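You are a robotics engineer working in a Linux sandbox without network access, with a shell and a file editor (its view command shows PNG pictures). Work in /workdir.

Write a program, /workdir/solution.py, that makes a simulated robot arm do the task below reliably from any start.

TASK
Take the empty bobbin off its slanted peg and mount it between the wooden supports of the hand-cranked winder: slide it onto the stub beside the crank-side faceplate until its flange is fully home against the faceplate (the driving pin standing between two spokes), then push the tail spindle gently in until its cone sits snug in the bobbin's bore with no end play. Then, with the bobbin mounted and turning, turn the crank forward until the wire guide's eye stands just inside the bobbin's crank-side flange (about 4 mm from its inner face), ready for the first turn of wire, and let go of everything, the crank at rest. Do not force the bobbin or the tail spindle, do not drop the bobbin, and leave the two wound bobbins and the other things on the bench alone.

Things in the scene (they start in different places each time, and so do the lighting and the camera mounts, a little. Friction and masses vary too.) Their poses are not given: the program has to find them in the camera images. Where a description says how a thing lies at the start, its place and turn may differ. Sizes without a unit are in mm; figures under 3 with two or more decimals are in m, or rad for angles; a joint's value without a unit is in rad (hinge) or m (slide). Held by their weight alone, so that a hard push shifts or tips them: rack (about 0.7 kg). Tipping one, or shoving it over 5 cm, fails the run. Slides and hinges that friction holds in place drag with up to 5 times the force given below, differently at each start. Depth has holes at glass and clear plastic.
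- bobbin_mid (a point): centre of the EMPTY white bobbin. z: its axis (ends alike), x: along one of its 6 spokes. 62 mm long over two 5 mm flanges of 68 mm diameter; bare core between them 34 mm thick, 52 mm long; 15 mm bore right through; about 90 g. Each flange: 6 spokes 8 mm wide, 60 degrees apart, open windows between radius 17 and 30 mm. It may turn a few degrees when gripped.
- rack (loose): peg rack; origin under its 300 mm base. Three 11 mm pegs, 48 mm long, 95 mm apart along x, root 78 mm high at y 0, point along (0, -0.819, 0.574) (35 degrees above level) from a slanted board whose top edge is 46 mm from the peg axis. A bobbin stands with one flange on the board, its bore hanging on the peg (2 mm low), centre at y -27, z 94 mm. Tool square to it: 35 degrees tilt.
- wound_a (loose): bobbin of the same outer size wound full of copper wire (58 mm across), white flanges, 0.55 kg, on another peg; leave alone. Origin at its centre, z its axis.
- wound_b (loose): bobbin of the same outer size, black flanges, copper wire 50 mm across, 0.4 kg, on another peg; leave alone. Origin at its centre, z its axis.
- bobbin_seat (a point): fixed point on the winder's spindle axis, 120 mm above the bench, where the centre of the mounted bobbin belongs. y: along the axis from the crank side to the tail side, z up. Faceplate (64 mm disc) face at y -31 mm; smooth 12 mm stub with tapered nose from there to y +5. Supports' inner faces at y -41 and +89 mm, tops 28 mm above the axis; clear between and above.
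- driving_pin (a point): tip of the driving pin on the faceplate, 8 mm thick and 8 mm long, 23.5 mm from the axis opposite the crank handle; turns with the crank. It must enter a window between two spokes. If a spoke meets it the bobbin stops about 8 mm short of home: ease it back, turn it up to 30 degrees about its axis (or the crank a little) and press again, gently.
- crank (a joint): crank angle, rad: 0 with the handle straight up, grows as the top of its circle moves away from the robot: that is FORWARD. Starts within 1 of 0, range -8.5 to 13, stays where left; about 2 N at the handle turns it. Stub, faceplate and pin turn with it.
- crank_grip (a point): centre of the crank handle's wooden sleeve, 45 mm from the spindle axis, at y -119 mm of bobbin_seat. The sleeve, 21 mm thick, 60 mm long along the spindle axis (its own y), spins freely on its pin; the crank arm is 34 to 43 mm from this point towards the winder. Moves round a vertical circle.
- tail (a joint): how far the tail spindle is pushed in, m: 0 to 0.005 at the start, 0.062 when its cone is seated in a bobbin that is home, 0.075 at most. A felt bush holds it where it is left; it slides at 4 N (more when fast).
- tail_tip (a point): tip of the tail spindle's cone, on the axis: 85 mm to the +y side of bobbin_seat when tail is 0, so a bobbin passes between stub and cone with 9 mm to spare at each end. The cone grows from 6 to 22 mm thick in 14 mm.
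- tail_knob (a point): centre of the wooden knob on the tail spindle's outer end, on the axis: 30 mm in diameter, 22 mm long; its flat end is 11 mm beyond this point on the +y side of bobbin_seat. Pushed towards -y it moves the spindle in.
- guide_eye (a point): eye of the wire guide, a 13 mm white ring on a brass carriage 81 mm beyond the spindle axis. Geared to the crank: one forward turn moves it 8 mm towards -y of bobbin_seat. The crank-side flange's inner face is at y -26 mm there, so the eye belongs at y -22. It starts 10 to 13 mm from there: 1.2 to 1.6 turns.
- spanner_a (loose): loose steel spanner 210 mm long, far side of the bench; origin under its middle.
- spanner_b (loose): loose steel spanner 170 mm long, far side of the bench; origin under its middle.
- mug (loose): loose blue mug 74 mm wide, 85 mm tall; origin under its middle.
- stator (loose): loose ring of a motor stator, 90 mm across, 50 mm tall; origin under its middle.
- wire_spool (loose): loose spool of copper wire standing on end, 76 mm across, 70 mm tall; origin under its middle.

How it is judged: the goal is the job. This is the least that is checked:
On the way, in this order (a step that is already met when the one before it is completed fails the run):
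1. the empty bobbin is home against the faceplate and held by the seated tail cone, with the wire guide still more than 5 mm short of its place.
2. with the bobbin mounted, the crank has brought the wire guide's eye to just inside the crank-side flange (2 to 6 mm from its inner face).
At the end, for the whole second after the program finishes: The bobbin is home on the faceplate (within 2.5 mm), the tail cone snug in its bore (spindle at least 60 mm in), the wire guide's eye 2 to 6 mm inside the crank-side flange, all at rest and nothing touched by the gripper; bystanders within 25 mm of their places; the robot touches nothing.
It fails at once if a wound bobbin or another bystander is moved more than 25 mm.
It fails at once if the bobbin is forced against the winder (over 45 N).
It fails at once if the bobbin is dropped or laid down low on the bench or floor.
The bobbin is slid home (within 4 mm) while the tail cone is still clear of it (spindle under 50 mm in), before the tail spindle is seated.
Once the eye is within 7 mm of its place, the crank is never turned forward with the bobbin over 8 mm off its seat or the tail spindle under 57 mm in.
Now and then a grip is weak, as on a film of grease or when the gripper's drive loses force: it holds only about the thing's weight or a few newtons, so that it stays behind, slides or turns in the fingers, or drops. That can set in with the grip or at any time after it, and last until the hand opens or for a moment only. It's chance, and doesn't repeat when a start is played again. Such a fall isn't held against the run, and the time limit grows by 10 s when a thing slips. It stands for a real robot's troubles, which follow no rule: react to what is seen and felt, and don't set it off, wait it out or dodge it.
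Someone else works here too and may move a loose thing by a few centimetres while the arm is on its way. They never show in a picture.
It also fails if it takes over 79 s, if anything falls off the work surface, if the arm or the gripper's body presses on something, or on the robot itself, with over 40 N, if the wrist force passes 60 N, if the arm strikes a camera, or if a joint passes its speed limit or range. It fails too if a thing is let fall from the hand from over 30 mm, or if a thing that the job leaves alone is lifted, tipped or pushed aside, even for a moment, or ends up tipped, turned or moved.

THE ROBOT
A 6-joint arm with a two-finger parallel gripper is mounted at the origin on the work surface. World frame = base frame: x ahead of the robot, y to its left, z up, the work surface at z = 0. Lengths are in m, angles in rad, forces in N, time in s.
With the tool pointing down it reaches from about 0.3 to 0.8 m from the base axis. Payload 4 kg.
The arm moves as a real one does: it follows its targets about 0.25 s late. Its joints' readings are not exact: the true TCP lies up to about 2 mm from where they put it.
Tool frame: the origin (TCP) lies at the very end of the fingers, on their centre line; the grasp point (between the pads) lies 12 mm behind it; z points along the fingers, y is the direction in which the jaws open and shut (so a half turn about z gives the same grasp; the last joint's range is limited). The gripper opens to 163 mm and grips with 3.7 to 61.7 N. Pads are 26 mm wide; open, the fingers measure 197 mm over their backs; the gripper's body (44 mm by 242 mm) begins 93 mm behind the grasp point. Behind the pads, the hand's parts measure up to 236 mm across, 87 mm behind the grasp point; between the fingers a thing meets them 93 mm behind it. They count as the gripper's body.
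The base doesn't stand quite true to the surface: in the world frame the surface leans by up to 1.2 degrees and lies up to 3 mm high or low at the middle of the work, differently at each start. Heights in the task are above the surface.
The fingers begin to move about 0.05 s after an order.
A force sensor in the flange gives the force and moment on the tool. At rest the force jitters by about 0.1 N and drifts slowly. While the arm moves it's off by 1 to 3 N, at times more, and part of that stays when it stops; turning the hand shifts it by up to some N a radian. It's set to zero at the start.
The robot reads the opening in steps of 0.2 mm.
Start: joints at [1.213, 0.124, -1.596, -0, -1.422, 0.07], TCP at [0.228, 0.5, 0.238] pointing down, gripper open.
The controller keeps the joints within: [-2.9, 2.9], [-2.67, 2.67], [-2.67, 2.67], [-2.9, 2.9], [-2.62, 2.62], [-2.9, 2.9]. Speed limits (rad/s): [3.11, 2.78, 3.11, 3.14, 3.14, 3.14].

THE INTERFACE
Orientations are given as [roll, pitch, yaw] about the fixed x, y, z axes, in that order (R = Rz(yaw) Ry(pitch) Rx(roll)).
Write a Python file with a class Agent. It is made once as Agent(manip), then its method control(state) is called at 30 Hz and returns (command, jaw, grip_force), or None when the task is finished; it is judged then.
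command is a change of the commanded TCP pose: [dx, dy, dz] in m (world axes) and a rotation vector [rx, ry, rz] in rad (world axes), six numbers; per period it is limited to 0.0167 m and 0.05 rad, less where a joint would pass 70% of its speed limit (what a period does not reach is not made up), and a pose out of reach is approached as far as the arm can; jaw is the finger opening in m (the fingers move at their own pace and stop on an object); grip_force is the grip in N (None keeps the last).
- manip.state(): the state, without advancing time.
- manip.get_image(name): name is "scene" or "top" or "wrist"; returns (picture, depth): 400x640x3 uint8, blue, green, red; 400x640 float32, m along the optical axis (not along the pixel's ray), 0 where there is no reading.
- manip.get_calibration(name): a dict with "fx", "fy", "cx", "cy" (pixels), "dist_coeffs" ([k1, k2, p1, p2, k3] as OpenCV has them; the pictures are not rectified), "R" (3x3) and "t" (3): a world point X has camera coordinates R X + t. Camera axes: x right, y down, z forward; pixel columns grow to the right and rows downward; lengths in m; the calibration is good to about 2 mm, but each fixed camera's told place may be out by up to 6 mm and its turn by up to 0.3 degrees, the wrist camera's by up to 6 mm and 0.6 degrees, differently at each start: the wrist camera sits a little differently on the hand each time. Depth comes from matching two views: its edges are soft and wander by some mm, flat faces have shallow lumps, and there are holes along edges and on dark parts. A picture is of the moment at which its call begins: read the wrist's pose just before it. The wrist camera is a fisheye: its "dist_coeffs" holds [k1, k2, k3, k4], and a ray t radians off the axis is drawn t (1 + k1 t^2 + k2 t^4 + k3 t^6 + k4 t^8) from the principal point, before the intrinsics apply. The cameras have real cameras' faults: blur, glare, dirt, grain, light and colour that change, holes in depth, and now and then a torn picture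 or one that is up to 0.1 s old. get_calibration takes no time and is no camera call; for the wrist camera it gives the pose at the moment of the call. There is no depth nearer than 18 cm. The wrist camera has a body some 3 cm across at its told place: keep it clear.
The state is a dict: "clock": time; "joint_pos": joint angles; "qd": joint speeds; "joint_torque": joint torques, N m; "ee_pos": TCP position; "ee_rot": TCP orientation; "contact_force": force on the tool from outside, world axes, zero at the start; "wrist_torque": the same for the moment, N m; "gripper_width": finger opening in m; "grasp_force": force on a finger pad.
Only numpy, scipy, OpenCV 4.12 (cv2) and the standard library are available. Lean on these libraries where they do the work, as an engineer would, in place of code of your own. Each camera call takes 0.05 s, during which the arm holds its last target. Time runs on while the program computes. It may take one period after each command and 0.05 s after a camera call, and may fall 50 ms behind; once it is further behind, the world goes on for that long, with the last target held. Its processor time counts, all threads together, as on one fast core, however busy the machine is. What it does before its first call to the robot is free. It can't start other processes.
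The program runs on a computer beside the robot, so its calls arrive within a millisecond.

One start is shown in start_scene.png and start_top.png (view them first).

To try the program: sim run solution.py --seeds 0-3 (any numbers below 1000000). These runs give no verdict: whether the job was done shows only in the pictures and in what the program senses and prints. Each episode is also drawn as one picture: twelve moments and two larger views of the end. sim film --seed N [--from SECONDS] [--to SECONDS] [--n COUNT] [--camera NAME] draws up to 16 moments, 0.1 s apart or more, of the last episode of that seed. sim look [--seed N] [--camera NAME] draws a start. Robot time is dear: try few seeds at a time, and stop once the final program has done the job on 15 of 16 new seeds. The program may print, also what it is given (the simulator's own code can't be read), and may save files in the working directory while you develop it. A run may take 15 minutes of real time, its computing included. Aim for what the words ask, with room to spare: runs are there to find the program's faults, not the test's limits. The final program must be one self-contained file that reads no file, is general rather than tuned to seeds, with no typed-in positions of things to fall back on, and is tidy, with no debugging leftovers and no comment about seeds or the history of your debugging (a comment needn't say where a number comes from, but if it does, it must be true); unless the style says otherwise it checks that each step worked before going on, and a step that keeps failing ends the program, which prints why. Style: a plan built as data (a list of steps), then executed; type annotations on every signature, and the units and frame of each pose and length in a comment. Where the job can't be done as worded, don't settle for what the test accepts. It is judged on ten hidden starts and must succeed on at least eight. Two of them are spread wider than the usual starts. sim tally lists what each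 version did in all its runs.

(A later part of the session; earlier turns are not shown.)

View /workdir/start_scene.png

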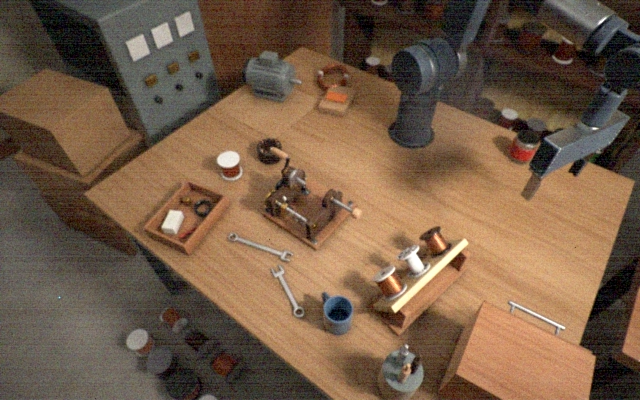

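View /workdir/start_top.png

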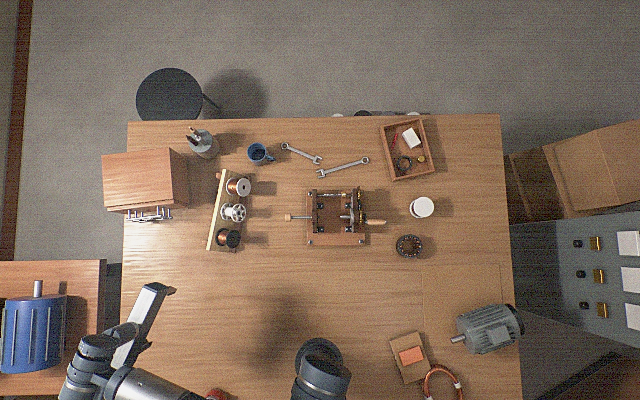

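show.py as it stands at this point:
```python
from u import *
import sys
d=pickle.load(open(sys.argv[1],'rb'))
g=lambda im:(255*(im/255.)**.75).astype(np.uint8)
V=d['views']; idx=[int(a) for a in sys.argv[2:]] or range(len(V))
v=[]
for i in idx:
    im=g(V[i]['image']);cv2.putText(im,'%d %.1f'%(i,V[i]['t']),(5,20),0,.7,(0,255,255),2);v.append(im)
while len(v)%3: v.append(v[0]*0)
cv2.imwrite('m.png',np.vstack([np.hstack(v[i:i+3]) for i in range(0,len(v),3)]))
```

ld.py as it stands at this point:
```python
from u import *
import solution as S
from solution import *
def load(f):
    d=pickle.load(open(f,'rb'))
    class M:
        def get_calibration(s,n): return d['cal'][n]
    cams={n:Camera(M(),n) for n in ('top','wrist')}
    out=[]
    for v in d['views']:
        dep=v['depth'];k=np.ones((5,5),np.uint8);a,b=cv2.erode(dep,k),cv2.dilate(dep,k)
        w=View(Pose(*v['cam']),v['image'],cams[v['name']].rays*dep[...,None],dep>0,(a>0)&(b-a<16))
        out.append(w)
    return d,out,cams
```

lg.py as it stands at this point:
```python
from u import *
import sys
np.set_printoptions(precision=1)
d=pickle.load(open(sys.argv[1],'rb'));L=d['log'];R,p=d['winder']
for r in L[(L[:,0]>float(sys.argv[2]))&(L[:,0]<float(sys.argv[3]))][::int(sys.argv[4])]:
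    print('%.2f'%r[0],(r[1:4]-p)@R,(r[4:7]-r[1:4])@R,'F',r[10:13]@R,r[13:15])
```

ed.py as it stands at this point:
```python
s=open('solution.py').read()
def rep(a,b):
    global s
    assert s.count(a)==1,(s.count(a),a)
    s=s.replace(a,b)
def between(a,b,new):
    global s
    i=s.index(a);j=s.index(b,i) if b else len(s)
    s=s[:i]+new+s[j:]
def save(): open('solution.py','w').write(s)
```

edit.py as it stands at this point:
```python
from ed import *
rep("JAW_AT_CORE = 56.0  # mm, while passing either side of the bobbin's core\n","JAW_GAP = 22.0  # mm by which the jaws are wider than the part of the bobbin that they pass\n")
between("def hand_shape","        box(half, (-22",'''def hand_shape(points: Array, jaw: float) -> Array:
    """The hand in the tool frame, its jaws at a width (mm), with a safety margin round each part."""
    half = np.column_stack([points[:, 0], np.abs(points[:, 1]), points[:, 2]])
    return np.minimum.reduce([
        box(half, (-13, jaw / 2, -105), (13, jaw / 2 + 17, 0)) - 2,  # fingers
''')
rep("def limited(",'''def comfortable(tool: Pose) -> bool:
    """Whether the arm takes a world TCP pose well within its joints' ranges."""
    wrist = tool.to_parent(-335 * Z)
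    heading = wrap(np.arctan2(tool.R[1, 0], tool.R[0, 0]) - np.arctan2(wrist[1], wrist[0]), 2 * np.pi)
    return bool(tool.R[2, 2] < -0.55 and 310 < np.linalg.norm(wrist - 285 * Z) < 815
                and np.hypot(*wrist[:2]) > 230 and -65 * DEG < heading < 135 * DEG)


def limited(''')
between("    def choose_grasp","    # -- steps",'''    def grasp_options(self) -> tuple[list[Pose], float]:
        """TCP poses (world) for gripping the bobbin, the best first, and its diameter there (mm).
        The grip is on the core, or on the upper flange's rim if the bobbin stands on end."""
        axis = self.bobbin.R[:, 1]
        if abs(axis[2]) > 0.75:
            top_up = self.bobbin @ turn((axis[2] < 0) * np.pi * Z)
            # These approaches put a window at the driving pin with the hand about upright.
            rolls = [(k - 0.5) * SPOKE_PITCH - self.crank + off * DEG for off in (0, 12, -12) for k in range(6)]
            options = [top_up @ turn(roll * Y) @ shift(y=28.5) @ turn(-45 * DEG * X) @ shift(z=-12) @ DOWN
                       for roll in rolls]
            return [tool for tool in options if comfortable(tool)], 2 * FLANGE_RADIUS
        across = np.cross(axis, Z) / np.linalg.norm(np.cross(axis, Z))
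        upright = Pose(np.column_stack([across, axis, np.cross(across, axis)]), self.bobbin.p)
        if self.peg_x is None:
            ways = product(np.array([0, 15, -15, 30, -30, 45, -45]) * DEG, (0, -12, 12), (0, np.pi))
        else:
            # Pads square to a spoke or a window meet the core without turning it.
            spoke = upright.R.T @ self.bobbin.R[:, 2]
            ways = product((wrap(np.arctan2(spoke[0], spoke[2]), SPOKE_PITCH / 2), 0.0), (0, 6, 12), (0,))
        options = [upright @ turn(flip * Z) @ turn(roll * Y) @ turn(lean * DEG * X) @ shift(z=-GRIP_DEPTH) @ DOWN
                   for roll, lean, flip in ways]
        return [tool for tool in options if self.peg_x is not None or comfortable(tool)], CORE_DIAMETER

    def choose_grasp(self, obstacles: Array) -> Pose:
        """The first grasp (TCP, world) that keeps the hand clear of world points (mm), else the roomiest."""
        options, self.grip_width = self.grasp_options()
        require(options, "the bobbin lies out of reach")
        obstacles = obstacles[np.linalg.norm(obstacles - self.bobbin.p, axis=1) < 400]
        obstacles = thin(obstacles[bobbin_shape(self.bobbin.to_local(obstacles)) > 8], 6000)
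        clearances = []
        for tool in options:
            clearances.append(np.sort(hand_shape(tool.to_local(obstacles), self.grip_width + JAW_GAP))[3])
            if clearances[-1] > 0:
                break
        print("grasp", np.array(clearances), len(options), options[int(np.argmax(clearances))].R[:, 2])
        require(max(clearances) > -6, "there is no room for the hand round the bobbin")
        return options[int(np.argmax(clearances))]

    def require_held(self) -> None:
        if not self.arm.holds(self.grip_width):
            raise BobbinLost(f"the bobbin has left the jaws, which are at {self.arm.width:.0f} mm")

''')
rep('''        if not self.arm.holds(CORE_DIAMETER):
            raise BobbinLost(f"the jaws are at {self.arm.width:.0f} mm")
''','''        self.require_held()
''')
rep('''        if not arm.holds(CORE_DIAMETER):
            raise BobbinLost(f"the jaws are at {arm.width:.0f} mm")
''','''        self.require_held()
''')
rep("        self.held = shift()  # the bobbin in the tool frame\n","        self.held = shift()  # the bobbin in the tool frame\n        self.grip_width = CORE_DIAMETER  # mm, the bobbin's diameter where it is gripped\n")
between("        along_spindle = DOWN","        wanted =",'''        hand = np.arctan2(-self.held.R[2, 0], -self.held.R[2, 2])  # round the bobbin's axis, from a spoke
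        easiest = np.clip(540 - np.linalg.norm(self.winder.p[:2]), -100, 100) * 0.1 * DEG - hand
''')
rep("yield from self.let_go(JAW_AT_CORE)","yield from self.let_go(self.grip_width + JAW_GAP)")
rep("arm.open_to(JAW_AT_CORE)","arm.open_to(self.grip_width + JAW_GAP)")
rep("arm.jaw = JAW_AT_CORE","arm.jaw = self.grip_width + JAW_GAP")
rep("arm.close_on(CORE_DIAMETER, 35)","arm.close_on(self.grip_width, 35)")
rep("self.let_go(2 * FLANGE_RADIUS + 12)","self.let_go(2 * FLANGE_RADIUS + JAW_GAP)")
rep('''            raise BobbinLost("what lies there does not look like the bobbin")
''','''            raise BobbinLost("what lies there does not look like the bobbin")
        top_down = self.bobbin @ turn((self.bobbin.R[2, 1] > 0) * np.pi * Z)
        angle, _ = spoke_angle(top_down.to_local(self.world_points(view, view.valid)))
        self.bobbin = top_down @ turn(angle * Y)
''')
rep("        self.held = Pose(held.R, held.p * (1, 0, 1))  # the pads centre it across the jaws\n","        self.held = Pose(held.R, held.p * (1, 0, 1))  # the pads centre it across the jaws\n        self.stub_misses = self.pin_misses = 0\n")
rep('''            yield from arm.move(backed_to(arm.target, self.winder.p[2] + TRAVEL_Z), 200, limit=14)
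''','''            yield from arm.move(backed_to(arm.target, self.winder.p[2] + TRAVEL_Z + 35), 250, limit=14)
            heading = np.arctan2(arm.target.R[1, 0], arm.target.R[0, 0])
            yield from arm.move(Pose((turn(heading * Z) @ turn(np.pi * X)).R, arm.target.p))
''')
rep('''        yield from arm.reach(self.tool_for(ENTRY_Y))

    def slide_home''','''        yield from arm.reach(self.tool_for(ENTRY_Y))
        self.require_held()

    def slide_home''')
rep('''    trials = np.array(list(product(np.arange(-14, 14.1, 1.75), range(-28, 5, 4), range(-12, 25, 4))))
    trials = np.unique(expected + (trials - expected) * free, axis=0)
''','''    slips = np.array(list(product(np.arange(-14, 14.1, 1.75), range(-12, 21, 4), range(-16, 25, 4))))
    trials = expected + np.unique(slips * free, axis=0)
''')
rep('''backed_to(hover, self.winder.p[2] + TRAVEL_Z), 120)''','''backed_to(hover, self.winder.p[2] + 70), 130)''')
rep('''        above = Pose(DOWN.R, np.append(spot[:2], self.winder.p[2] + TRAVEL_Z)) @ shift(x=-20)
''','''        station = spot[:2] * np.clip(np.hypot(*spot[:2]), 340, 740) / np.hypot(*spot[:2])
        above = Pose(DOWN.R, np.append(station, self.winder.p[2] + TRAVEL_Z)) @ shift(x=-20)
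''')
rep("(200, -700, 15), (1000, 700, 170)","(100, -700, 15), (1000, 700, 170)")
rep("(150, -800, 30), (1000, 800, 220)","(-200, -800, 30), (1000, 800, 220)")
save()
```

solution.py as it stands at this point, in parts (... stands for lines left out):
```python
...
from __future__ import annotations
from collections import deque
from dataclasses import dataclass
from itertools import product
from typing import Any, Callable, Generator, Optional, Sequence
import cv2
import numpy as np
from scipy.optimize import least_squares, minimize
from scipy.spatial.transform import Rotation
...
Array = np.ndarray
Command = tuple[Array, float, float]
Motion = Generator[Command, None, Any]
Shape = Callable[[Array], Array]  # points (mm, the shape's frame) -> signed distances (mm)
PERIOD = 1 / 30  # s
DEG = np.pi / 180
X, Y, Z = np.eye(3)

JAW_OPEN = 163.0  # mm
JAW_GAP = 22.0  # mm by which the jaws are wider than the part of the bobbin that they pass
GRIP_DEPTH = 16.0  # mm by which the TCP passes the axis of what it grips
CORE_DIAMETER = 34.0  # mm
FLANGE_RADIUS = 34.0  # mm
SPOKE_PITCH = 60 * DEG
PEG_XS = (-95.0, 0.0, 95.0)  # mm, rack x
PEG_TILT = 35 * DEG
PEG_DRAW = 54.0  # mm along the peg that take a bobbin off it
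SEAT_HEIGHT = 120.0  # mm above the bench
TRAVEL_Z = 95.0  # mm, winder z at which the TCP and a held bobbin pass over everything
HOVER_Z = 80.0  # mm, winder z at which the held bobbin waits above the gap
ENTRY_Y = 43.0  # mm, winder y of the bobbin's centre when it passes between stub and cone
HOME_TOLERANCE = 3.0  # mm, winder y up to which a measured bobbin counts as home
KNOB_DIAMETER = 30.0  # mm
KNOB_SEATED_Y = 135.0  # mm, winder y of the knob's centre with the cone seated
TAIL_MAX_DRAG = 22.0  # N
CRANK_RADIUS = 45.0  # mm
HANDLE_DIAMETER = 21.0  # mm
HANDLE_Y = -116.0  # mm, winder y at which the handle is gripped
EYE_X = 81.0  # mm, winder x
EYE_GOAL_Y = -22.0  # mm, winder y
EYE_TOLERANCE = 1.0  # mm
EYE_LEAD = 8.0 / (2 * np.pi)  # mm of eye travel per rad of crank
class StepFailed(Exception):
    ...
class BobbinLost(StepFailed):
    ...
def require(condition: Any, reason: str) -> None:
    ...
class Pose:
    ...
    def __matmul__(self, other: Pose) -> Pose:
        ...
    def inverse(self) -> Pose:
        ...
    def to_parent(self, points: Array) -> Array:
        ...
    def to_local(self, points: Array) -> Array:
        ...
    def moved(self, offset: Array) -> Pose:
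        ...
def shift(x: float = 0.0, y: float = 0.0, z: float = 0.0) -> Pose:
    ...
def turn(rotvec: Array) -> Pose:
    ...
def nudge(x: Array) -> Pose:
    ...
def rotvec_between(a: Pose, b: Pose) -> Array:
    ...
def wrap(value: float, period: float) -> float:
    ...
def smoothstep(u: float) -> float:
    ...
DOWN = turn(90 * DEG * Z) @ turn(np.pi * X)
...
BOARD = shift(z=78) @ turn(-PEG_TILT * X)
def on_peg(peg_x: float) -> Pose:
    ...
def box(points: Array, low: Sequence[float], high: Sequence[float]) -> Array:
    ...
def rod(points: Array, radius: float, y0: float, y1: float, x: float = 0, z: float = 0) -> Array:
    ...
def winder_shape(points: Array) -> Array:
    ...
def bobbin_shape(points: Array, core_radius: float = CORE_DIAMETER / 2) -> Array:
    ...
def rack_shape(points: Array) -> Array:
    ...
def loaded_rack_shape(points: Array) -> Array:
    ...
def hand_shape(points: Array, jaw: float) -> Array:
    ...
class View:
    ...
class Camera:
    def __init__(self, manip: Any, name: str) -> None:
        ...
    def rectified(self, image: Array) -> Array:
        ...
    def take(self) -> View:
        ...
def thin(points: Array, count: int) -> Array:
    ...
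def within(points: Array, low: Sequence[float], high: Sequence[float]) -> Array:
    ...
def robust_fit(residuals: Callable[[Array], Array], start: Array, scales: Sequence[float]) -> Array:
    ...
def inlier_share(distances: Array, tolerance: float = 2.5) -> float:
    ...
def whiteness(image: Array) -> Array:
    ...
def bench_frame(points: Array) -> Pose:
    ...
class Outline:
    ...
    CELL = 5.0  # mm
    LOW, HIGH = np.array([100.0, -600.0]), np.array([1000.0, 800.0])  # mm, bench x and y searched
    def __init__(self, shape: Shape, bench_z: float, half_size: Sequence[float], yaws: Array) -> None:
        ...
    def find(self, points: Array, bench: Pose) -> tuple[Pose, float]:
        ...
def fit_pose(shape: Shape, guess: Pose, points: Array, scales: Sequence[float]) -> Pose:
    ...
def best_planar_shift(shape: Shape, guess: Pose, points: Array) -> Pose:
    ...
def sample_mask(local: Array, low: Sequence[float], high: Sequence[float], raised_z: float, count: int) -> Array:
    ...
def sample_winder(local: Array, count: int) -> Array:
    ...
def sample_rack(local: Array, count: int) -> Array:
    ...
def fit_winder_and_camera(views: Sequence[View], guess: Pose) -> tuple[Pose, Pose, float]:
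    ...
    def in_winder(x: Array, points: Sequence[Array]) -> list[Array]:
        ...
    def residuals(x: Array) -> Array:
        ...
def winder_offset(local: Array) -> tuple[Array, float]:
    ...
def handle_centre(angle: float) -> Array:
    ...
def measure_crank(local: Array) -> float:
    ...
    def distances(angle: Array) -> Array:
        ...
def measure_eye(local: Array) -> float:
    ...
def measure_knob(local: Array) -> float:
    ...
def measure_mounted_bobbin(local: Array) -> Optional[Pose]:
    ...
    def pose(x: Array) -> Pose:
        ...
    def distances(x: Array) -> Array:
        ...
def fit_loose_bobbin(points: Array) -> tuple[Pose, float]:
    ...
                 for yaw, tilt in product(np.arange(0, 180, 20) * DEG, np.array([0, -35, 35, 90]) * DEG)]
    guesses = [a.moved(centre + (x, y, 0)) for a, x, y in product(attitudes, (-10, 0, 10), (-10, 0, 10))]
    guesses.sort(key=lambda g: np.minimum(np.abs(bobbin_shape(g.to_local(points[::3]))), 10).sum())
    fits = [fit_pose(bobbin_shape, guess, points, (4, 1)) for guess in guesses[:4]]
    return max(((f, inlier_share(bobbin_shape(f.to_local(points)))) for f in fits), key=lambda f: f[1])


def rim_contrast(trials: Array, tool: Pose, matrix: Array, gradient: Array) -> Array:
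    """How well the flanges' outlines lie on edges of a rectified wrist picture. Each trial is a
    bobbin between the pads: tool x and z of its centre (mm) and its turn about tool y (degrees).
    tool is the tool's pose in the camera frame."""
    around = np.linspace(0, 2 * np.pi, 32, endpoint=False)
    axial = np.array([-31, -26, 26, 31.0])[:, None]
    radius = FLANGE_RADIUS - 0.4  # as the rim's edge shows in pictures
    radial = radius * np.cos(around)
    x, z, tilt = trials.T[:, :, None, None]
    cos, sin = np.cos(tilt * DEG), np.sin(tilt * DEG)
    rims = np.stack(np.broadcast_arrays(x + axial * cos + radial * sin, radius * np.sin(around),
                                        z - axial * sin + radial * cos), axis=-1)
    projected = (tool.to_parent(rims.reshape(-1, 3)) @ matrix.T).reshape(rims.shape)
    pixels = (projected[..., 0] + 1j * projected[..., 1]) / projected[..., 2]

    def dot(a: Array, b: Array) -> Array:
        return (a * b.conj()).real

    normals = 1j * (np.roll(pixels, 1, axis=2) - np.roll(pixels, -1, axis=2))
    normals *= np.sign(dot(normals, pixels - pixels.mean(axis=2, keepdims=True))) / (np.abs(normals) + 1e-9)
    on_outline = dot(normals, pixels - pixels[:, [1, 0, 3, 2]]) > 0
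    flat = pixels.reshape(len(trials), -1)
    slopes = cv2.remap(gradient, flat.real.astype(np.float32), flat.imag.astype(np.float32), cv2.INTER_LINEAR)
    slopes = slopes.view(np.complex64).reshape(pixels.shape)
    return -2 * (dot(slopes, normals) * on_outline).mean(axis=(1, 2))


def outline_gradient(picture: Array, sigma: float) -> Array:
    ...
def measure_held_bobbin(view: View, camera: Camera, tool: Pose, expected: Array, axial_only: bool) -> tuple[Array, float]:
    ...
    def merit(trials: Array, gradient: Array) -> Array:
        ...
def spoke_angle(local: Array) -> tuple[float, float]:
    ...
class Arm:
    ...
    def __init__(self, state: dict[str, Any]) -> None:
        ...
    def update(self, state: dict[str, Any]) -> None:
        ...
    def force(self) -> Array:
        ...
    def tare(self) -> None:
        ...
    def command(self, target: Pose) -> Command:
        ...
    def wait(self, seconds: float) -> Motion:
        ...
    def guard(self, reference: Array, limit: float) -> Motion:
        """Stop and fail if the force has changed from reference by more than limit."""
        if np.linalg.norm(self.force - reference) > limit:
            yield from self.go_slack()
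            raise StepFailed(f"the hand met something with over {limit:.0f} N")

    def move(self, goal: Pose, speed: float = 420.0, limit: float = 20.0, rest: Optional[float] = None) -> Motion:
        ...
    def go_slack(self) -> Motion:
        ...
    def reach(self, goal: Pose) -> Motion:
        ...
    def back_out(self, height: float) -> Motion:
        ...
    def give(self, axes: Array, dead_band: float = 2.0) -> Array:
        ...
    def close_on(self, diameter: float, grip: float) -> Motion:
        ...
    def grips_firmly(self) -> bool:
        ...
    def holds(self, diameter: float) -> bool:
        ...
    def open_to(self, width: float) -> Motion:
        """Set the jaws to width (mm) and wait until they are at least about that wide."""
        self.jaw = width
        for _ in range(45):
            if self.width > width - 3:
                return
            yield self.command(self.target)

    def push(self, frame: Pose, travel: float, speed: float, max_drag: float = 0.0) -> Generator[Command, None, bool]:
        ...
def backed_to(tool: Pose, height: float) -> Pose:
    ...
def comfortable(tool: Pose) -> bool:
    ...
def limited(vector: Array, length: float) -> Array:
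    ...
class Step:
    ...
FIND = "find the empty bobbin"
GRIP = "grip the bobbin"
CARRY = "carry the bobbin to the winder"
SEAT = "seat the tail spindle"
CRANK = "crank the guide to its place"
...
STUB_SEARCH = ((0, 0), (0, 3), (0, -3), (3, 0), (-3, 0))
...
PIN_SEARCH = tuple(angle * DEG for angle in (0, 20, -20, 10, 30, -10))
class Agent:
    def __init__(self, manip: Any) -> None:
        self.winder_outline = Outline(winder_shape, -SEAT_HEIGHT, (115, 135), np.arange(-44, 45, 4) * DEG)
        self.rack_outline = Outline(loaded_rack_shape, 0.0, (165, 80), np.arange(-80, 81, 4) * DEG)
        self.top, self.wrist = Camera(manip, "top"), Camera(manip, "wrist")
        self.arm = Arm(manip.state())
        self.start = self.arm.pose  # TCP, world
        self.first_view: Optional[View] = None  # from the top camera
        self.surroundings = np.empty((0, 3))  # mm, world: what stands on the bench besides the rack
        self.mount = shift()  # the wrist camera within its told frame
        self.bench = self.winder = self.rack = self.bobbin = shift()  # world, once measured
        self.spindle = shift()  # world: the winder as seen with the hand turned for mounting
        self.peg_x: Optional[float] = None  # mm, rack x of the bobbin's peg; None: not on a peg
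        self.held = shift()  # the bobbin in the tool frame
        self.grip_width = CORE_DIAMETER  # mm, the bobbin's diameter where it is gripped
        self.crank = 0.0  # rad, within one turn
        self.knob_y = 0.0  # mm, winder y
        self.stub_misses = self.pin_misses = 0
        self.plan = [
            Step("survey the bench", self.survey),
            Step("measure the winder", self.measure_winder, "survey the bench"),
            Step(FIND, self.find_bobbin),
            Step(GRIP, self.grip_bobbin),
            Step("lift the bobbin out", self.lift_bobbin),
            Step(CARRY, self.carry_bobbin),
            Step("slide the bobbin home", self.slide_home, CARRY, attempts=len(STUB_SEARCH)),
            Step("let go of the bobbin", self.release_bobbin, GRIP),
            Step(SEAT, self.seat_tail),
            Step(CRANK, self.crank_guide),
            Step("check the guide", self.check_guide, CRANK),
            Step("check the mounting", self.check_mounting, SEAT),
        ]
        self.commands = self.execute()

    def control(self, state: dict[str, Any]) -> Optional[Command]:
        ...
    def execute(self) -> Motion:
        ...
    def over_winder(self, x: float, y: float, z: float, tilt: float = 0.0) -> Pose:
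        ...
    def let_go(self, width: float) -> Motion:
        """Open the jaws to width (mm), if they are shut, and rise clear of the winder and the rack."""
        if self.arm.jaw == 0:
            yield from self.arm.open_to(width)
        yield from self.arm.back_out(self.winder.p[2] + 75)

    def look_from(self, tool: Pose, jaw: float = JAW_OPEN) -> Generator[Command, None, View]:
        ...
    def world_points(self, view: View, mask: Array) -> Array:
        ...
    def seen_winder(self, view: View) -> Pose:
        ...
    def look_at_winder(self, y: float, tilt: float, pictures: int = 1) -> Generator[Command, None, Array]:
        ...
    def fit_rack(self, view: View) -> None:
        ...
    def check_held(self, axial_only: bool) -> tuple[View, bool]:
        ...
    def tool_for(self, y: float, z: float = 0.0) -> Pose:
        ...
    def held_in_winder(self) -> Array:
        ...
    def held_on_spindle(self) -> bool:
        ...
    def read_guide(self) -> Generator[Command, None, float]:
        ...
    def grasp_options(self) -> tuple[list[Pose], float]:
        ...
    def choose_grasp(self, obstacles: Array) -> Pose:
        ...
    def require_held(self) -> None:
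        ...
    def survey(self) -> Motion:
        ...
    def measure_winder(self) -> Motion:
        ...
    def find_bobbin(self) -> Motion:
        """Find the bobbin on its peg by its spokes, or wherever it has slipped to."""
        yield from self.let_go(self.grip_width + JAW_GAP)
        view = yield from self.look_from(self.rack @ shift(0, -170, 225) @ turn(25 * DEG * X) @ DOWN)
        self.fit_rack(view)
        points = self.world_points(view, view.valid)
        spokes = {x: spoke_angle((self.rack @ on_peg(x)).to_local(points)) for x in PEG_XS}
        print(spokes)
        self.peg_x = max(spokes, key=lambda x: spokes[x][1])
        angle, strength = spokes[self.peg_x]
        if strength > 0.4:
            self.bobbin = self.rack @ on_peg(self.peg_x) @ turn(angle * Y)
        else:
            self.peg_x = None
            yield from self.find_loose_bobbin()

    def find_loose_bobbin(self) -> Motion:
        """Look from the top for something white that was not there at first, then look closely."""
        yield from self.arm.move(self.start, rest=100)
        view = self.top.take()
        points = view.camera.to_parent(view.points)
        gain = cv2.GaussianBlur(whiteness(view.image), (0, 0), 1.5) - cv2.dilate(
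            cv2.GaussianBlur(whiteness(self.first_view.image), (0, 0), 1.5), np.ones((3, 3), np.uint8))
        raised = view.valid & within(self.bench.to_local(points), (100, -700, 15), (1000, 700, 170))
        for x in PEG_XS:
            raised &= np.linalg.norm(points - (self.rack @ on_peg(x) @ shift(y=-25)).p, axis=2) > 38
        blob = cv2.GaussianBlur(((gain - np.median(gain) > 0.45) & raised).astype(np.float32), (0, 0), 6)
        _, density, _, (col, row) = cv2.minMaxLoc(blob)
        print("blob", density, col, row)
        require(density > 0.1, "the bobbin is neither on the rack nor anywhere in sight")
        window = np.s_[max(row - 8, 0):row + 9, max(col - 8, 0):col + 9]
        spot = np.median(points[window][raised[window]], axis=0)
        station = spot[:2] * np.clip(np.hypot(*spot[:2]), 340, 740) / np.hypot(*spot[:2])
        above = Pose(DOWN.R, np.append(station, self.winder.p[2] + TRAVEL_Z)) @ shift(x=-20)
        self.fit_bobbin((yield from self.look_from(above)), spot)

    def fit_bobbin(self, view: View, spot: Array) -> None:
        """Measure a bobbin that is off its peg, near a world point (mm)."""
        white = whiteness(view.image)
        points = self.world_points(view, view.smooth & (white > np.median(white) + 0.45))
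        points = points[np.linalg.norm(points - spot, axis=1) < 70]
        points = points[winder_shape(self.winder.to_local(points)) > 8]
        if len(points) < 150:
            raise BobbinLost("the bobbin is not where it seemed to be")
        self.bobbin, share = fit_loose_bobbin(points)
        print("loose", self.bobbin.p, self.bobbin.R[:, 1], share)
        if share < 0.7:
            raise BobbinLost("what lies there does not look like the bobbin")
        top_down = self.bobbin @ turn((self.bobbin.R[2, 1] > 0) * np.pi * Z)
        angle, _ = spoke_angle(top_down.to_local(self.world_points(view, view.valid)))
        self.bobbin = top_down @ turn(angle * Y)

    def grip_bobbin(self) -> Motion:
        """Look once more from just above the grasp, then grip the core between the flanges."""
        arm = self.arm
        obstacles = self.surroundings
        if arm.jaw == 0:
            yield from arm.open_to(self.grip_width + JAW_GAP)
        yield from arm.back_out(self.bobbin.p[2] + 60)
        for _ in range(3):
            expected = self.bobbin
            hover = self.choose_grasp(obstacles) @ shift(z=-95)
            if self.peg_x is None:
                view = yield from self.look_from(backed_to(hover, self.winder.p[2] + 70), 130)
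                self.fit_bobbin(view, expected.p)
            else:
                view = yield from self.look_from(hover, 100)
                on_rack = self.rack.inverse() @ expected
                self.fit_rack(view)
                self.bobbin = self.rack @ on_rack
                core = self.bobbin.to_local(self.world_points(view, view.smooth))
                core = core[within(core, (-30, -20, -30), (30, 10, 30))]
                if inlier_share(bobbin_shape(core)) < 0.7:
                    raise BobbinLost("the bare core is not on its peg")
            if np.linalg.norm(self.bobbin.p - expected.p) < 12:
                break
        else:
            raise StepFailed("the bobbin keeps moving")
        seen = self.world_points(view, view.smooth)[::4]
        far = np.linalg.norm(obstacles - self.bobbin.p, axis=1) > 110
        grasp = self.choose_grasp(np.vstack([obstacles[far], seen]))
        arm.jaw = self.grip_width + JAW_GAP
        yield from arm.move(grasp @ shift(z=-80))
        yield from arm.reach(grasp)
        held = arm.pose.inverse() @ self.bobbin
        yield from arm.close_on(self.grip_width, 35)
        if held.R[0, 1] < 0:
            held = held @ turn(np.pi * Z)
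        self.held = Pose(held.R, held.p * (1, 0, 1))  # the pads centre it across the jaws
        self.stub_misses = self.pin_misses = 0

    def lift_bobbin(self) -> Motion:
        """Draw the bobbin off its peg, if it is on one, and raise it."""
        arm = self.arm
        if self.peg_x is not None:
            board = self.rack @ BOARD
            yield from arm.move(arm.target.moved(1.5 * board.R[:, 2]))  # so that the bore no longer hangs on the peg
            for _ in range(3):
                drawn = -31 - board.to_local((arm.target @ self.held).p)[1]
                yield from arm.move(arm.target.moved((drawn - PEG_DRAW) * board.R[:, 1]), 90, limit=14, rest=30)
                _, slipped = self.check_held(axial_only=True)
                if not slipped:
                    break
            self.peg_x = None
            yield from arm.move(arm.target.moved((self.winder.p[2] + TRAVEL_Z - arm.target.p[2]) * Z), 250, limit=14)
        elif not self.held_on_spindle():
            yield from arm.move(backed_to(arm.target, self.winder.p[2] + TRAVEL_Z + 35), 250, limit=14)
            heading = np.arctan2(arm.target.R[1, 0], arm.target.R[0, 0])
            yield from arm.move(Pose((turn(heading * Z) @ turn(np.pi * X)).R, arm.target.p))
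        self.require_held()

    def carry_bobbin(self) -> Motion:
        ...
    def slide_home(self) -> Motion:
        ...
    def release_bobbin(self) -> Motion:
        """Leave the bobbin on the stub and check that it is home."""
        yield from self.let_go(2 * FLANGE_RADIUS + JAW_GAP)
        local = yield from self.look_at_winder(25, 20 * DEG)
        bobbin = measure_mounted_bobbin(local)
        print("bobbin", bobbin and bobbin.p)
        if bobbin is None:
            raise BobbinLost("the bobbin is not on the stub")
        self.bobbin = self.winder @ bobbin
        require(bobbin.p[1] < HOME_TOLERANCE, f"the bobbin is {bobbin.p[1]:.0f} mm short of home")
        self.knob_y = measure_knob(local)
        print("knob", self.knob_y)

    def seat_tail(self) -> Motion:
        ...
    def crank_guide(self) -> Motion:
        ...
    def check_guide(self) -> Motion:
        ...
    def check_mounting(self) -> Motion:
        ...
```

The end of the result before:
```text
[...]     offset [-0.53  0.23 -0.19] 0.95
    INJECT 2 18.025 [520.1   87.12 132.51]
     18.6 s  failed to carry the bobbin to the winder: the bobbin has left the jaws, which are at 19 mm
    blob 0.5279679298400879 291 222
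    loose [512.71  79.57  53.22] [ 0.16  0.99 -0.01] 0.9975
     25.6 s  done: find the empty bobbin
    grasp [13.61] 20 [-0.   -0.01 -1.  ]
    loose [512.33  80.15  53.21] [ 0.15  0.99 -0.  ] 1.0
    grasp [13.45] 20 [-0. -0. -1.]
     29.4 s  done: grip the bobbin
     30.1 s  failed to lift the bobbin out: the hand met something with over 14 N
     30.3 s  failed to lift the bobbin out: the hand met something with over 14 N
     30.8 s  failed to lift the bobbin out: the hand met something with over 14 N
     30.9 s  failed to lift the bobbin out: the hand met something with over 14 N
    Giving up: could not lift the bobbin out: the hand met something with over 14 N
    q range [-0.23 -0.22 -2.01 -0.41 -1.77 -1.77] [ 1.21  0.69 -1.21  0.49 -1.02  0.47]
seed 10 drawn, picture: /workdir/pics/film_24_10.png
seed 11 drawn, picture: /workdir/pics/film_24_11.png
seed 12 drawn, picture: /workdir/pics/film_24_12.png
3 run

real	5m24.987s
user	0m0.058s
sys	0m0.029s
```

```bash
cd /workdir; python3 show.py data/r_549_-188.pkl 7 8 9 10 11 12; cat > t10.py <<'E'
from ld import *
d,V,cams=load('data/r_549_-188.pkl');M=Pose(*d['views'][-1]['mount']);o=[]
for i in (9,10,11,12):
    v=V[i];P=(v.camera@M).to_parent(v.points[v.smooth])-[604,100,0];C=v.image[v.smooth];m=(P[:,2]>8)&(np.abs(P[:,:2]).max(1)<120)
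    o.append(np.vstack([ortho(P[m]/1000,C[m],0,1,(-75,75),(-75,75),P[m,2],3),ortho(P[m]/1000,C[m],0,2,(-75,75),(0,150),-P[m,1],3)]))
cv2.imwrite('m2.png',np.hstack(o))
E
python3 t10.py; python3 lg.py data/r_562_-162.pkl 37.2 38.8 2
```

View /workdir/m.png

View /workdir/m2.png

```text
37.21 [ -0.3   2.4 -12.2] [-0.2 -2.1 -0.4] F [-1.4  1.   2.5] [33.6 35. ]
37.27 [ -0.3   1.9 -12.2] [-0.1 -2.1 -0.4] F [-1.2  1.2  2.5] [33.6 35. ]
37.34 [ -0.3   1.4 -12.3] [-0.1 -2.2 -0.3] F [-1.3  1.2  2.7] [33.6 35. ]
37.41 [ -0.3   0.8 -12.3] [-0.1 -2.2 -0.2] F [-1.2  1.2  2.7] [33.6 35. ]
37.48 [ -0.3   0.3 -12.3] [-0.1 -2.2 -0.2] F [-1.1  1.5  2.4] [33.6 35. ]
37.54 [ -0.3  -0.2 -12.3] [-0.2 -2.2 -0.2] F [-1.2  1.2  2.4] [33.6 35. ]
37.61 [ -0.2  -0.7 -12.3] [-0.2 -2.2 -0.2] F [-1.2  1.2  2.7] [33.6 35. ]
37.67 [ -0.2  -0.9 -12.3] [0. 0. 0.] F [-1.6  6.9  3.6] [33.6 35. ]
37.74 [ -0.2  -0.9 -12.3] [-0.  0.  0.] F [-2.2 11.2  3.5] [33.6 35. ]
37.81 [ -0.1  -1.  -12.3] [-0.1  0.   0. ] F [-2.4 12.1  3.5] [33.6 35. ]
37.88 [ -0.1  -0.9 -12.3] [-0.1  0.   0. ] F [-2.7 12.   3.2] [33.6 35. ]
37.99 [ -0.1  -1.  -12.3] [-0.1  0.   0. ] F [-2.9 11.8  3. ] [33.6 35. ]
38.06 [ -0.   -1.1 -12.2] [-0.2  0.2 -0. ] F [-0.4  4.   1.1] [38.  0.]
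38.12 [  0.1  -1.1 -12.1] [-0.3  0.2 -0.1] F [0.1 0.9 0.2] [49.  0.]
38.19 [  0.2  -1.2 -12.1] [-0.4  0.2 -0.2] F [0.  0.7 0.4] [61.5  0. ]
38.26 [  0.2  -1.2 -12. ] [-0.4  0.2 -0.2] F [-0.   0.7  0.2] [74.5  0. ]
38.33 [  0.2  -1.2 -12. ] [-0.4  0.2 -0.2] F [0.1 0.7 0.2] [85.6  0. ]
38.39 [  0.2  -1.2 -12. ] [-0.3  0.2  2.8] F [0.  0.7 0.3] [88.9  0. ]
38.46 [  0.2  -1.2 -12. ] [-0.1  0.3 10.8] F [0.  0.6 0.4] [89.8  0. ]
38.52 [ -0.1  -1.1 -11.8] [ 0.6  0.3 22.2] F [0.  0.6 0.2] [90.  0.]
38.59 [ -1.   -1.1 -10.6] [ 1.9  0.3 34.7] F [ 0.4  0.3 -0.1] [90.  0.]
38.66 [-1.5 -1.1 -6.4] [ 2.8  0.3 45. ] F [ 0.7  0.1 -1. ] [90.  0.]
38.73 [-1.2 -1.2  1.9] [ 2.9  0.4 50.5] F [ 0.2 -0.4 -1.4] [90.  0.]
38.79 [-0.1 -1.3 13.6] [ 2.1  0.6 50.4] F [ 0.1 -0.3 -0.8] [90.  0.]
```

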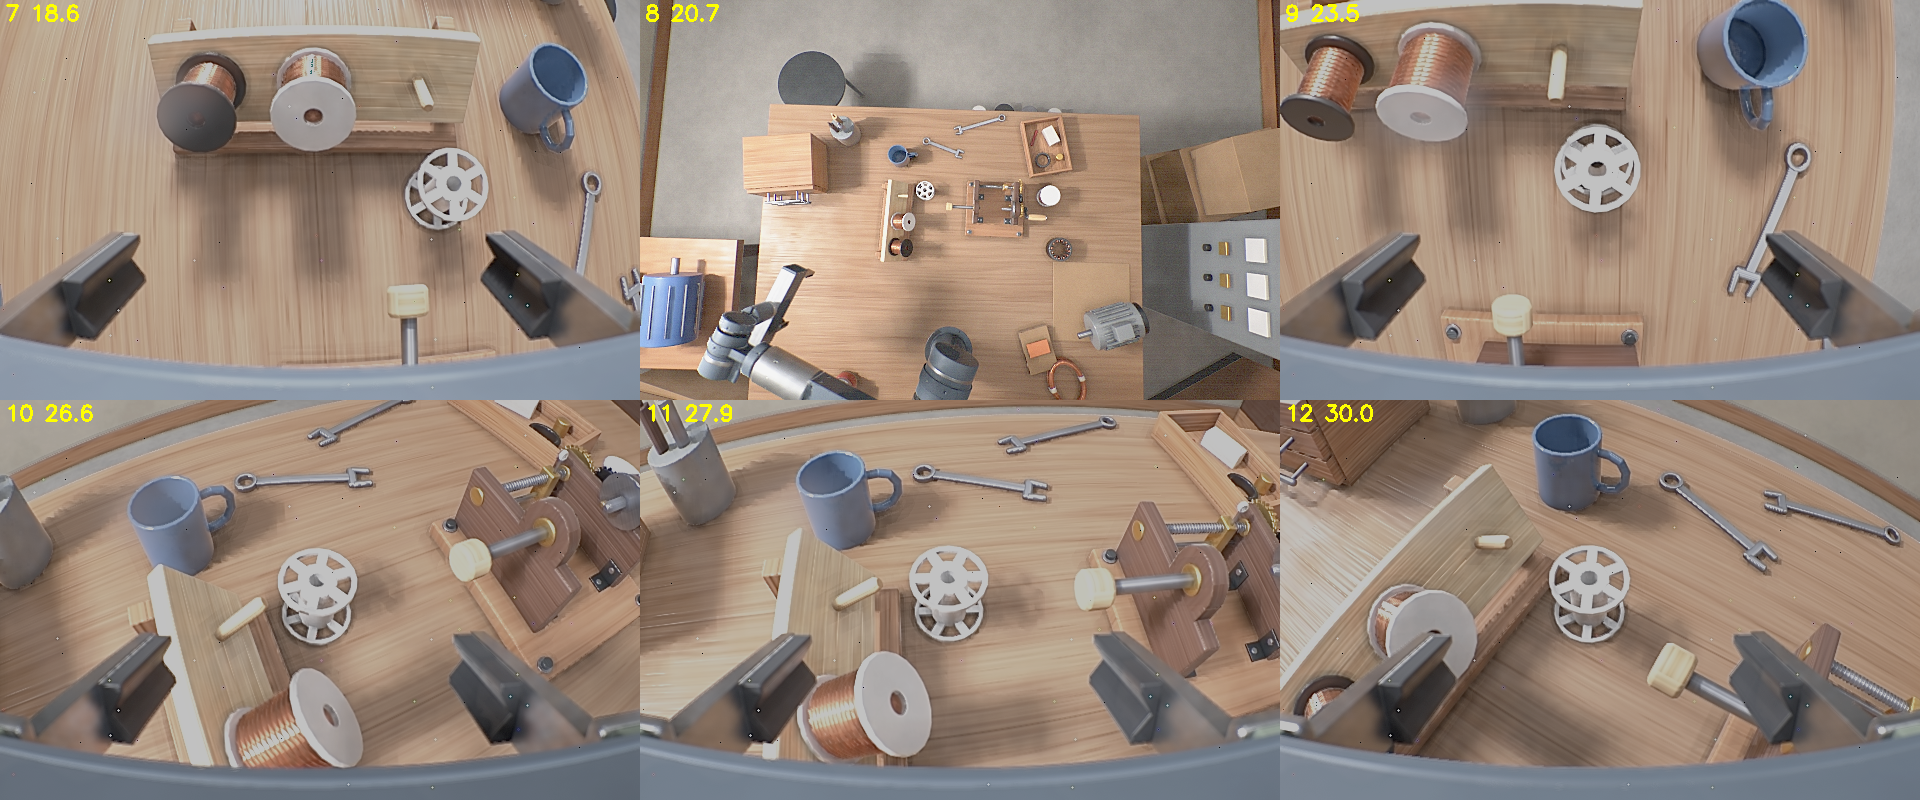

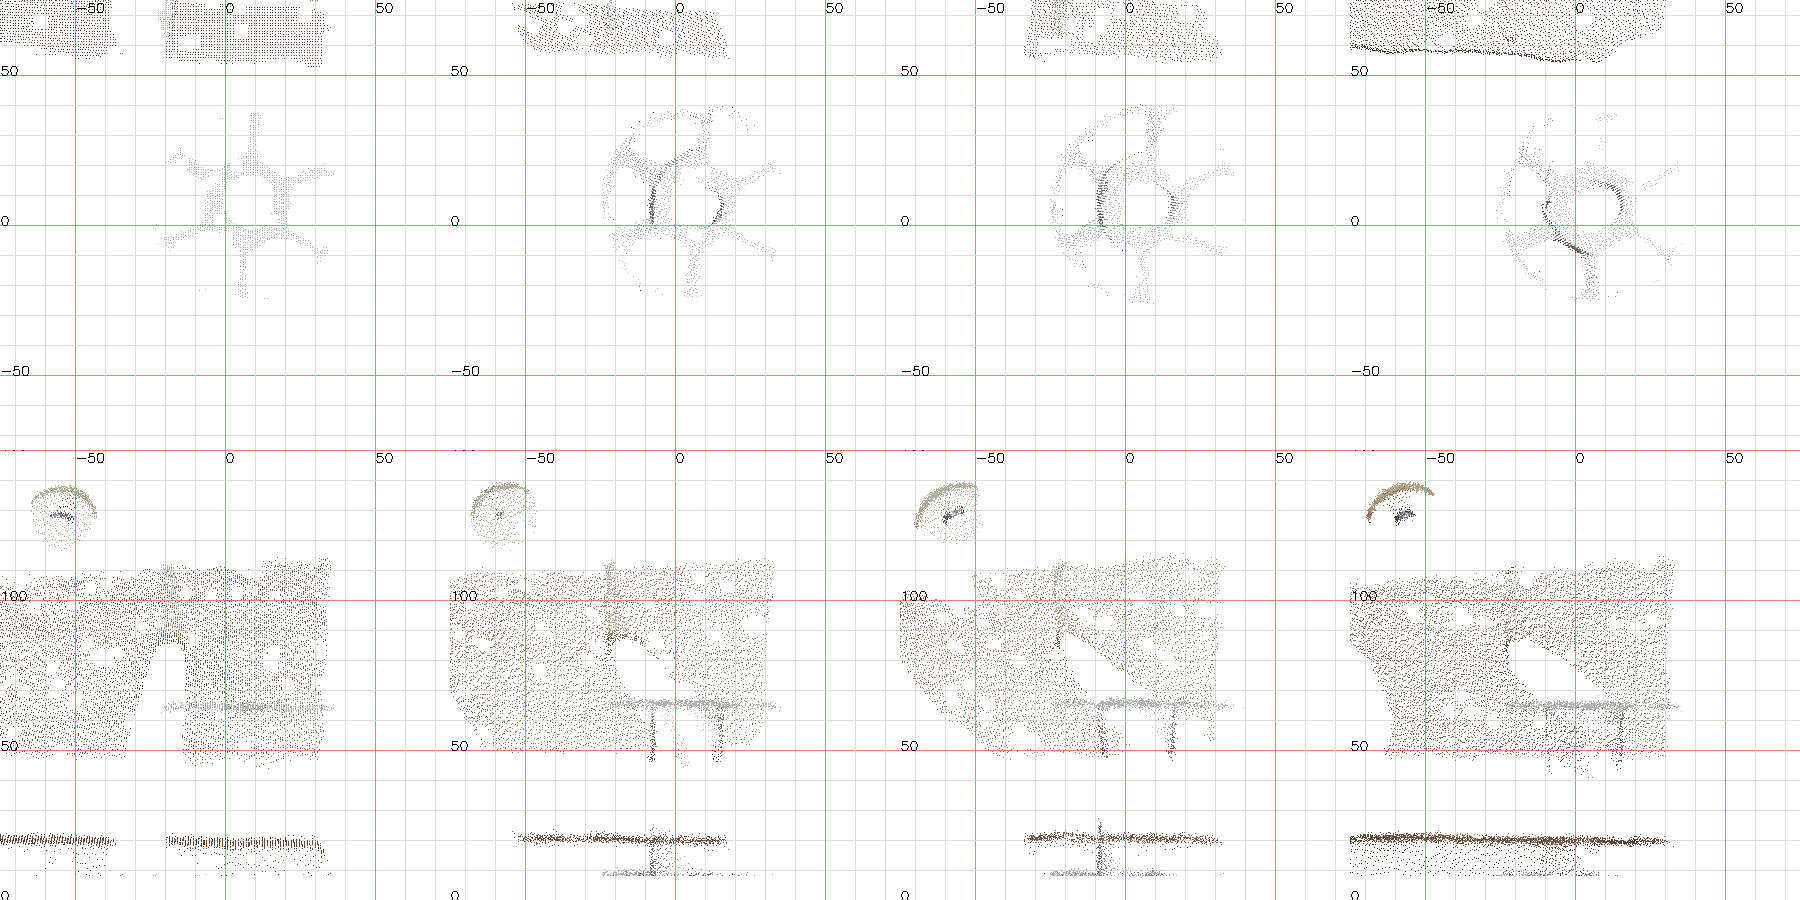

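```bash
cd /workdir; cat > edit.py <<'E'
from ed import *
between("    def fit_bobbin","    def grip_bobbin",'''    def fit_bobbin(self, view: View, spot: Array) -> None:
        """Measure a bobbin that is off its peg, near a world point (mm)."""
        white = whiteness(view.image)
        points = self.world_points(view, view.smooth & (white > np.median(white) + 0.45))
        points = points[np.linalg.norm(points - spot, axis=1) < 70]
        points = points[winder_shape(self.winder.to_local(points)) > 8]
        if len(points) < 150:
            raise BobbinLost("the bobbin is not where it seemed to be")
        bobbin, share = fit_loose_bobbin(points)
        if share < 0.7:
            raise BobbinLost("what lies there does not look like the bobbin")
        if stands_on_end(bobbin):
            # A flat face leaves the fit free to slide, but the face's points are centred on the axis.
            bobbin = bobbin @ turn((bobbin.R[2, 1] > 0) * np.pi * Z)
            local = bobbin.to_local(points)
            bobbin = bobbin @ shift(*local[np.abs(local[:, 1] + 31) < 3].mean(axis=0) * (1, 0, 1))
            angle, _ = spoke_angle(bobbin.to_local(self.world_points(view, view.valid)))
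            bobbin = bobbin @ turn(angle * Y)
        self.bobbin = bobbin
        print("loose", self.bobbin.p, self.bobbin.R[:, 1], share)

    def note_obstacles(self, view: View) -> None:
        """Add what a wrist view shows above the bench to the things that the hand has to keep clear of."""
        points = self.world_points(view, view.smooth)
        self.nearby.append(thin(points[self.winder.to_local(points)[:, 2] > 8 - SEAT_HEIGHT], 6000))

    def obstacles(self) -> Array:
        """World points (mm) of everything round the bobbin but the bobbin itself."""
        distant = self.surroundings[np.linalg.norm(self.surroundings - self.bobbin.p, axis=1) > 150]
        points = np.vstack([distant, *self.nearby])
        points = points[np.linalg.norm(points - self.bobbin.p, axis=1) < 400]
        return points[bobbin_shape(self.bobbin.to_local(points)) > 8]

    def way_out(self) -> Array:
        """The shortest level shift (mm, world) after which a bobbin just gripped can rise freely."""
        points = self.obstacles()
        points = thin(points[(np.linalg.norm(points - self.bobbin.p, axis=1) < 220)
                             & (points[:, 2] > self.bobbin.p[2] - 22)], 2500)
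        in_hand, in_bobbin = self.arm.target.to_local(points), self.bobbin.to_local(points)
        shifts = [np.zeros(3)] + [length * turn(heading * DEG * Z).R[:, 0]
                                  for length, heading in product((20, 40, 65), range(0, 360, 30))]
        clearances = []
        for level in shifts:
            path = np.vstack([np.linspace(level / 3, level, 3), level + np.arange(15, 110, 15)[:, None] * Z])
            distances = [np.minimum(hand_shape(in_hand - step @ self.arm.target.R, self.grip_width),
                                    bobbin_shape(in_bobbin - step @ self.bobbin.R) - 5) for step in path]
            clearances.append(np.min(distances, initial=np.inf))
            if clearances[-1] > 0:
                break
        print("way out", np.array(clearances), shifts[int(np.argmax(clearances))])
        return shifts[int(np.argmax(clearances))]

''')
rep("def rim_contrast(",'''def stands_on_end(bobbin: Pose) -> bool:
    return bool(abs(bobbin.R[2, 1]) > 0.75)


def rim_contrast(''')
rep("if abs(axis[2]) > 0.75:","if stands_on_end(self.bobbin):")
rep("(0, 12, -12) for k","(0, 10, -10, 18, -18) for k")
rep("turn(-45 * DEG * X) @ shift(z=-12)","turn(-50 * DEG * X) @ shift(z=-10)")
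rep('''    def choose_grasp(self, obstacles: Array) -> Pose:
        """The first grasp (TCP, world) that keeps the hand clear of world points (mm), else the roomiest."""''','''    def choose_grasp(self) -> Pose:
        """The first grasp (TCP, world) that keeps the hand clear of the obstacles, else the roomiest."""''')
between("        obstacles = obstacles[np.linalg.norm","        clearances = []\n        for tool","        obstacles = self.obstacles()\n")
rep("        obstacles = self.surroundings\n","")
rep("self.choose_grasp(obstacles) @","self.choose_grasp() @")
between("        seen = self.world_points(view, view.smooth)[::4]","        arm.jaw = self.grip_width + JAW_GAP\n","        self.note_obstacles(view)\n        grasp = self.choose_grasp()\n")
rep('''        self.fit_bobbin((yield from self.look_from(above)), spot)
''','''        view = yield from self.look_from(above)
        self.fit_bobbin(view, spot)
        self.note_obstacles(view)
''')
rep('''        else:
            self.peg_x = None
            yield from self.find_loose_bobbin()''','''        else:
            self.peg_x = None
            self.note_obstacles(view)
            yield from self.find_loose_bobbin()''')
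rep('''        self.fit_rack(view)
        points = self.world_points(view, view.valid)
''','''        self.fit_rack(view)
        self.nearby = []
        points = self.world_points(view, view.valid)
''')
rep('''                break
        else:
            raise StepFailed("the bobbin keeps moving")''','''                break
            self.nearby = []
        else:
            raise StepFailed("the bobbin keeps moving")''')
rep("        self.mount = shift()","        self.nearby: list[Array] = []  # mm, world: what the wrist camera has seen round the bobbin\n        self.mount = shift()")
rep('''            yield from arm.move(backed_to(arm.target, self.winder.p[2] + TRAVEL_Z + 35), 250, limit=14)
''','''            level = self.way_out()
            if level.any():
                yield from arm.move(arm.target.moved(4 * Z))
                yield from arm.move(arm.target.moved(level), 100, limit=10, rest=30)
            rise = self.winder.p[2] + TRAVEL_Z + 15 - (arm.target @ self.held).p[2]
            yield from arm.move(arm.target.moved(rise * Z), 200, limit=10)
''')
rep('''        """Stop and fail if the force has changed from reference by more than limit."""
        if np.linalg.norm(self.force - reference) > limit:
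            yield from self.go_slack()
''','''        """Stop, give way and fail if the force has changed from reference by more than limit."""
        change = self.force - reference
        if np.linalg.norm(change) > limit:
            yield from self.go_slack()
            yield self.command(self.target.moved(limited(change, 4.0)))
            yield from self.wait(0.4)
''')
rep('''        if self.arm.jaw == 0:
            yield from self.arm.open_to(width)
''','''        if self.arm.jaw == 0:
            self.arm.grip = SLACK_GRIP  # lets any strain ease off before the jaws part
            yield from self.arm.wait(0.2)
            yield from self.arm.open_to(width)
''')
rep("CORE_DIAMETER = 34.0","SLACK_GRIP = 4.0  # N\nCORE_DIAMETER = 34.0")
rep('''        """Set the jaws to width (mm) and wait until they are at least about that wide."""
        self.jaw = width
''','''        """Set the jaws to width (mm) and wait until they are at least about that wide."""
        self.jaw, self.grip = width, 20.0
''')
rep('''        self.bobbin = self.winder @ bobbin
''','''        self.bobbin, self.nearby = self.winder @ bobbin, []
''')
save()
E
python3 edit.py; cat > t11.py <<'E'
from ld import *
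import time
np.set_printoptions(precision=1)
for f,idx in (('data/r_549_-188.pkl',(7,9,10,11,12)),('data/r_526_48.pkl',None)):
  d,V,cams=load(f);a=Agent.__new__(Agent);a.mount=Pose(*d['views'][-1]['mount']);a.winder=Pose(*d['winder']);a.peg_x=None;a.crank=-.655;a.nearby=[]
  idx=idx or (len(V)-4,len(V)-2,len(V)-1)
  P=V[0].camera.to_parent(V[0].points[V[0].valid]);K=Pose(*d['views'][-1]['rack'])
  a.surroundings=P[(P[:,2]>35)&(P[:,2]<220)&~within(K.to_local(P),(-175,-100,0),(175,95,220))]
  a.note_obstacles(V[idx[0]])
  for i in idx[1:]:
    t=time.time();a.fit_bobbin(V[i],np.array([608,105,50]) if '549' in f else np.array([512,80,60]));a.note_obstacles(V[i])
    try:
      g=a.choose_grasp();a.arm=type('A',(),dict(target=g));a.way_out()
    except StepFailed as e:print(e)
    print(time.time()-t)
E
OMP_NUM_THREADS=1 python3 t11.py
```

```text
loose [611.5 107.1  33.2] [-0.  0. -1.] 0.9875
grasp [-11.3  -6.1 -13.  -20.2  -9.   -1.3  -3.3  -6.2 -24.3 -20.2 -10.3   5.8] 14 [ 0.4  0.5 -0.8]
way out [-30.6 -42.2 -46.2 -40.  -33.  -25.5 -21.2 -25.4 -25.9 -22.9 -24.6 -28.3 -35.9 -41.5 -56.9 -39.7 -24.8 -18.9 -20.5 -23.1 -21.5 -26.1 -23.1 -26.7 -26.9 -35.3
 -55.3 -39.7 -24.7 -20.3 -23.6 -21.9 -21.6 -26.6 -20.9 -22.8 -26.4] [-20.   34.6   0. ]
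0.5058951377868652
loose [607.6 108.8  34.3] [-0.  0. -1.] 0.8425
grasp [ -6.5 -14.6  -9.8 -10.3  -3.1 -19.5  -9.2 -22.7  -2.5  -9.8  -4.6 -20.6 -24.2   1.7] 14 [ 0.2  0.6 -0.8]
way out [-25.8 -18.4 -25.2 -33.4 -40.3 -41.7 -35.9 -28.3 -25.6 -21.2 -24.1 -28.  -21.5 -12.9 -23.1 -29.5 -50.1 -49.7 -32.7 -24.9 -24.4 -24.8 -19.9 -18.7 -25.1  -7.7
 -16.2 -28.1 -49.4 -42.5 -26.8 -26.2 -23.  -25.5 -20.9 -19.3 -25.9] [65.  0.  0.]
0.5110034942626953
loose [607.  106.1  34.4] [-0.  0. -1.] 0.925
grasp [-12.5 -12.3  -6.5  -0.3 -20.3 -10.3 -22.6  -5.1  -6.7  -7.  -20.4  -9.8 -24.9  -2.4] 14 [ 0.5  0.4 -0.8]
way out [-12.5  -1.3  -6.4 -10.1 -11.4 -11.1 -17.  -23.7 -27.5 -21.5 -12.8  -7.7  -7.9   0.5] [40.  0.  0.]
0.3934769630432129
loose [606.2 103.5  33.7] [ 0.  0. -1.] 0.94
grasp [-11.2 -16.5  -7.5  -4.6 -22.9 -13.9 -22.   -9.2  -6.2 -11.6 -22.5 -27.3 -22.  -11. ] 14 [ 0.5  0.5 -0.8]
way out [-26.5 -29.1 -28.  -22.6 -16.2 -23.1 -25.1 -22.6 -25.3 -25.  -22.1 -24.4 -25.1 -44.2 -40.1 -19.4 -20.6 -28.1 -34.1 -23.4 -22.5 -21.9 -26.7 -24.2 -29.5 -44.2
 -46.2 -20.2 -24.3 -33.4 -33.5 -23.8 -25.2 -26.  -25.  -21.7 -24.1] [ 0. 20.  0.]
0.5272157192230225
loose [512.7  79.6  53.2] [ 0.2  1.  -0. ] 0.9975
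grasp [10.2] 20 [-0. -0. -1.]
way out [-7.2 -4.1  1.7] [17.3 10.   0. ]
0.3047313690185547
loose [512.3  80.2  53.2] [ 0.2  1.  -0. ] 1.0
grasp [9.6] 20 [-0. -0. -1.]
way out [-4.9 -1.9  2.8] [17.3 10.   0. ]
0.3330707550048828
```

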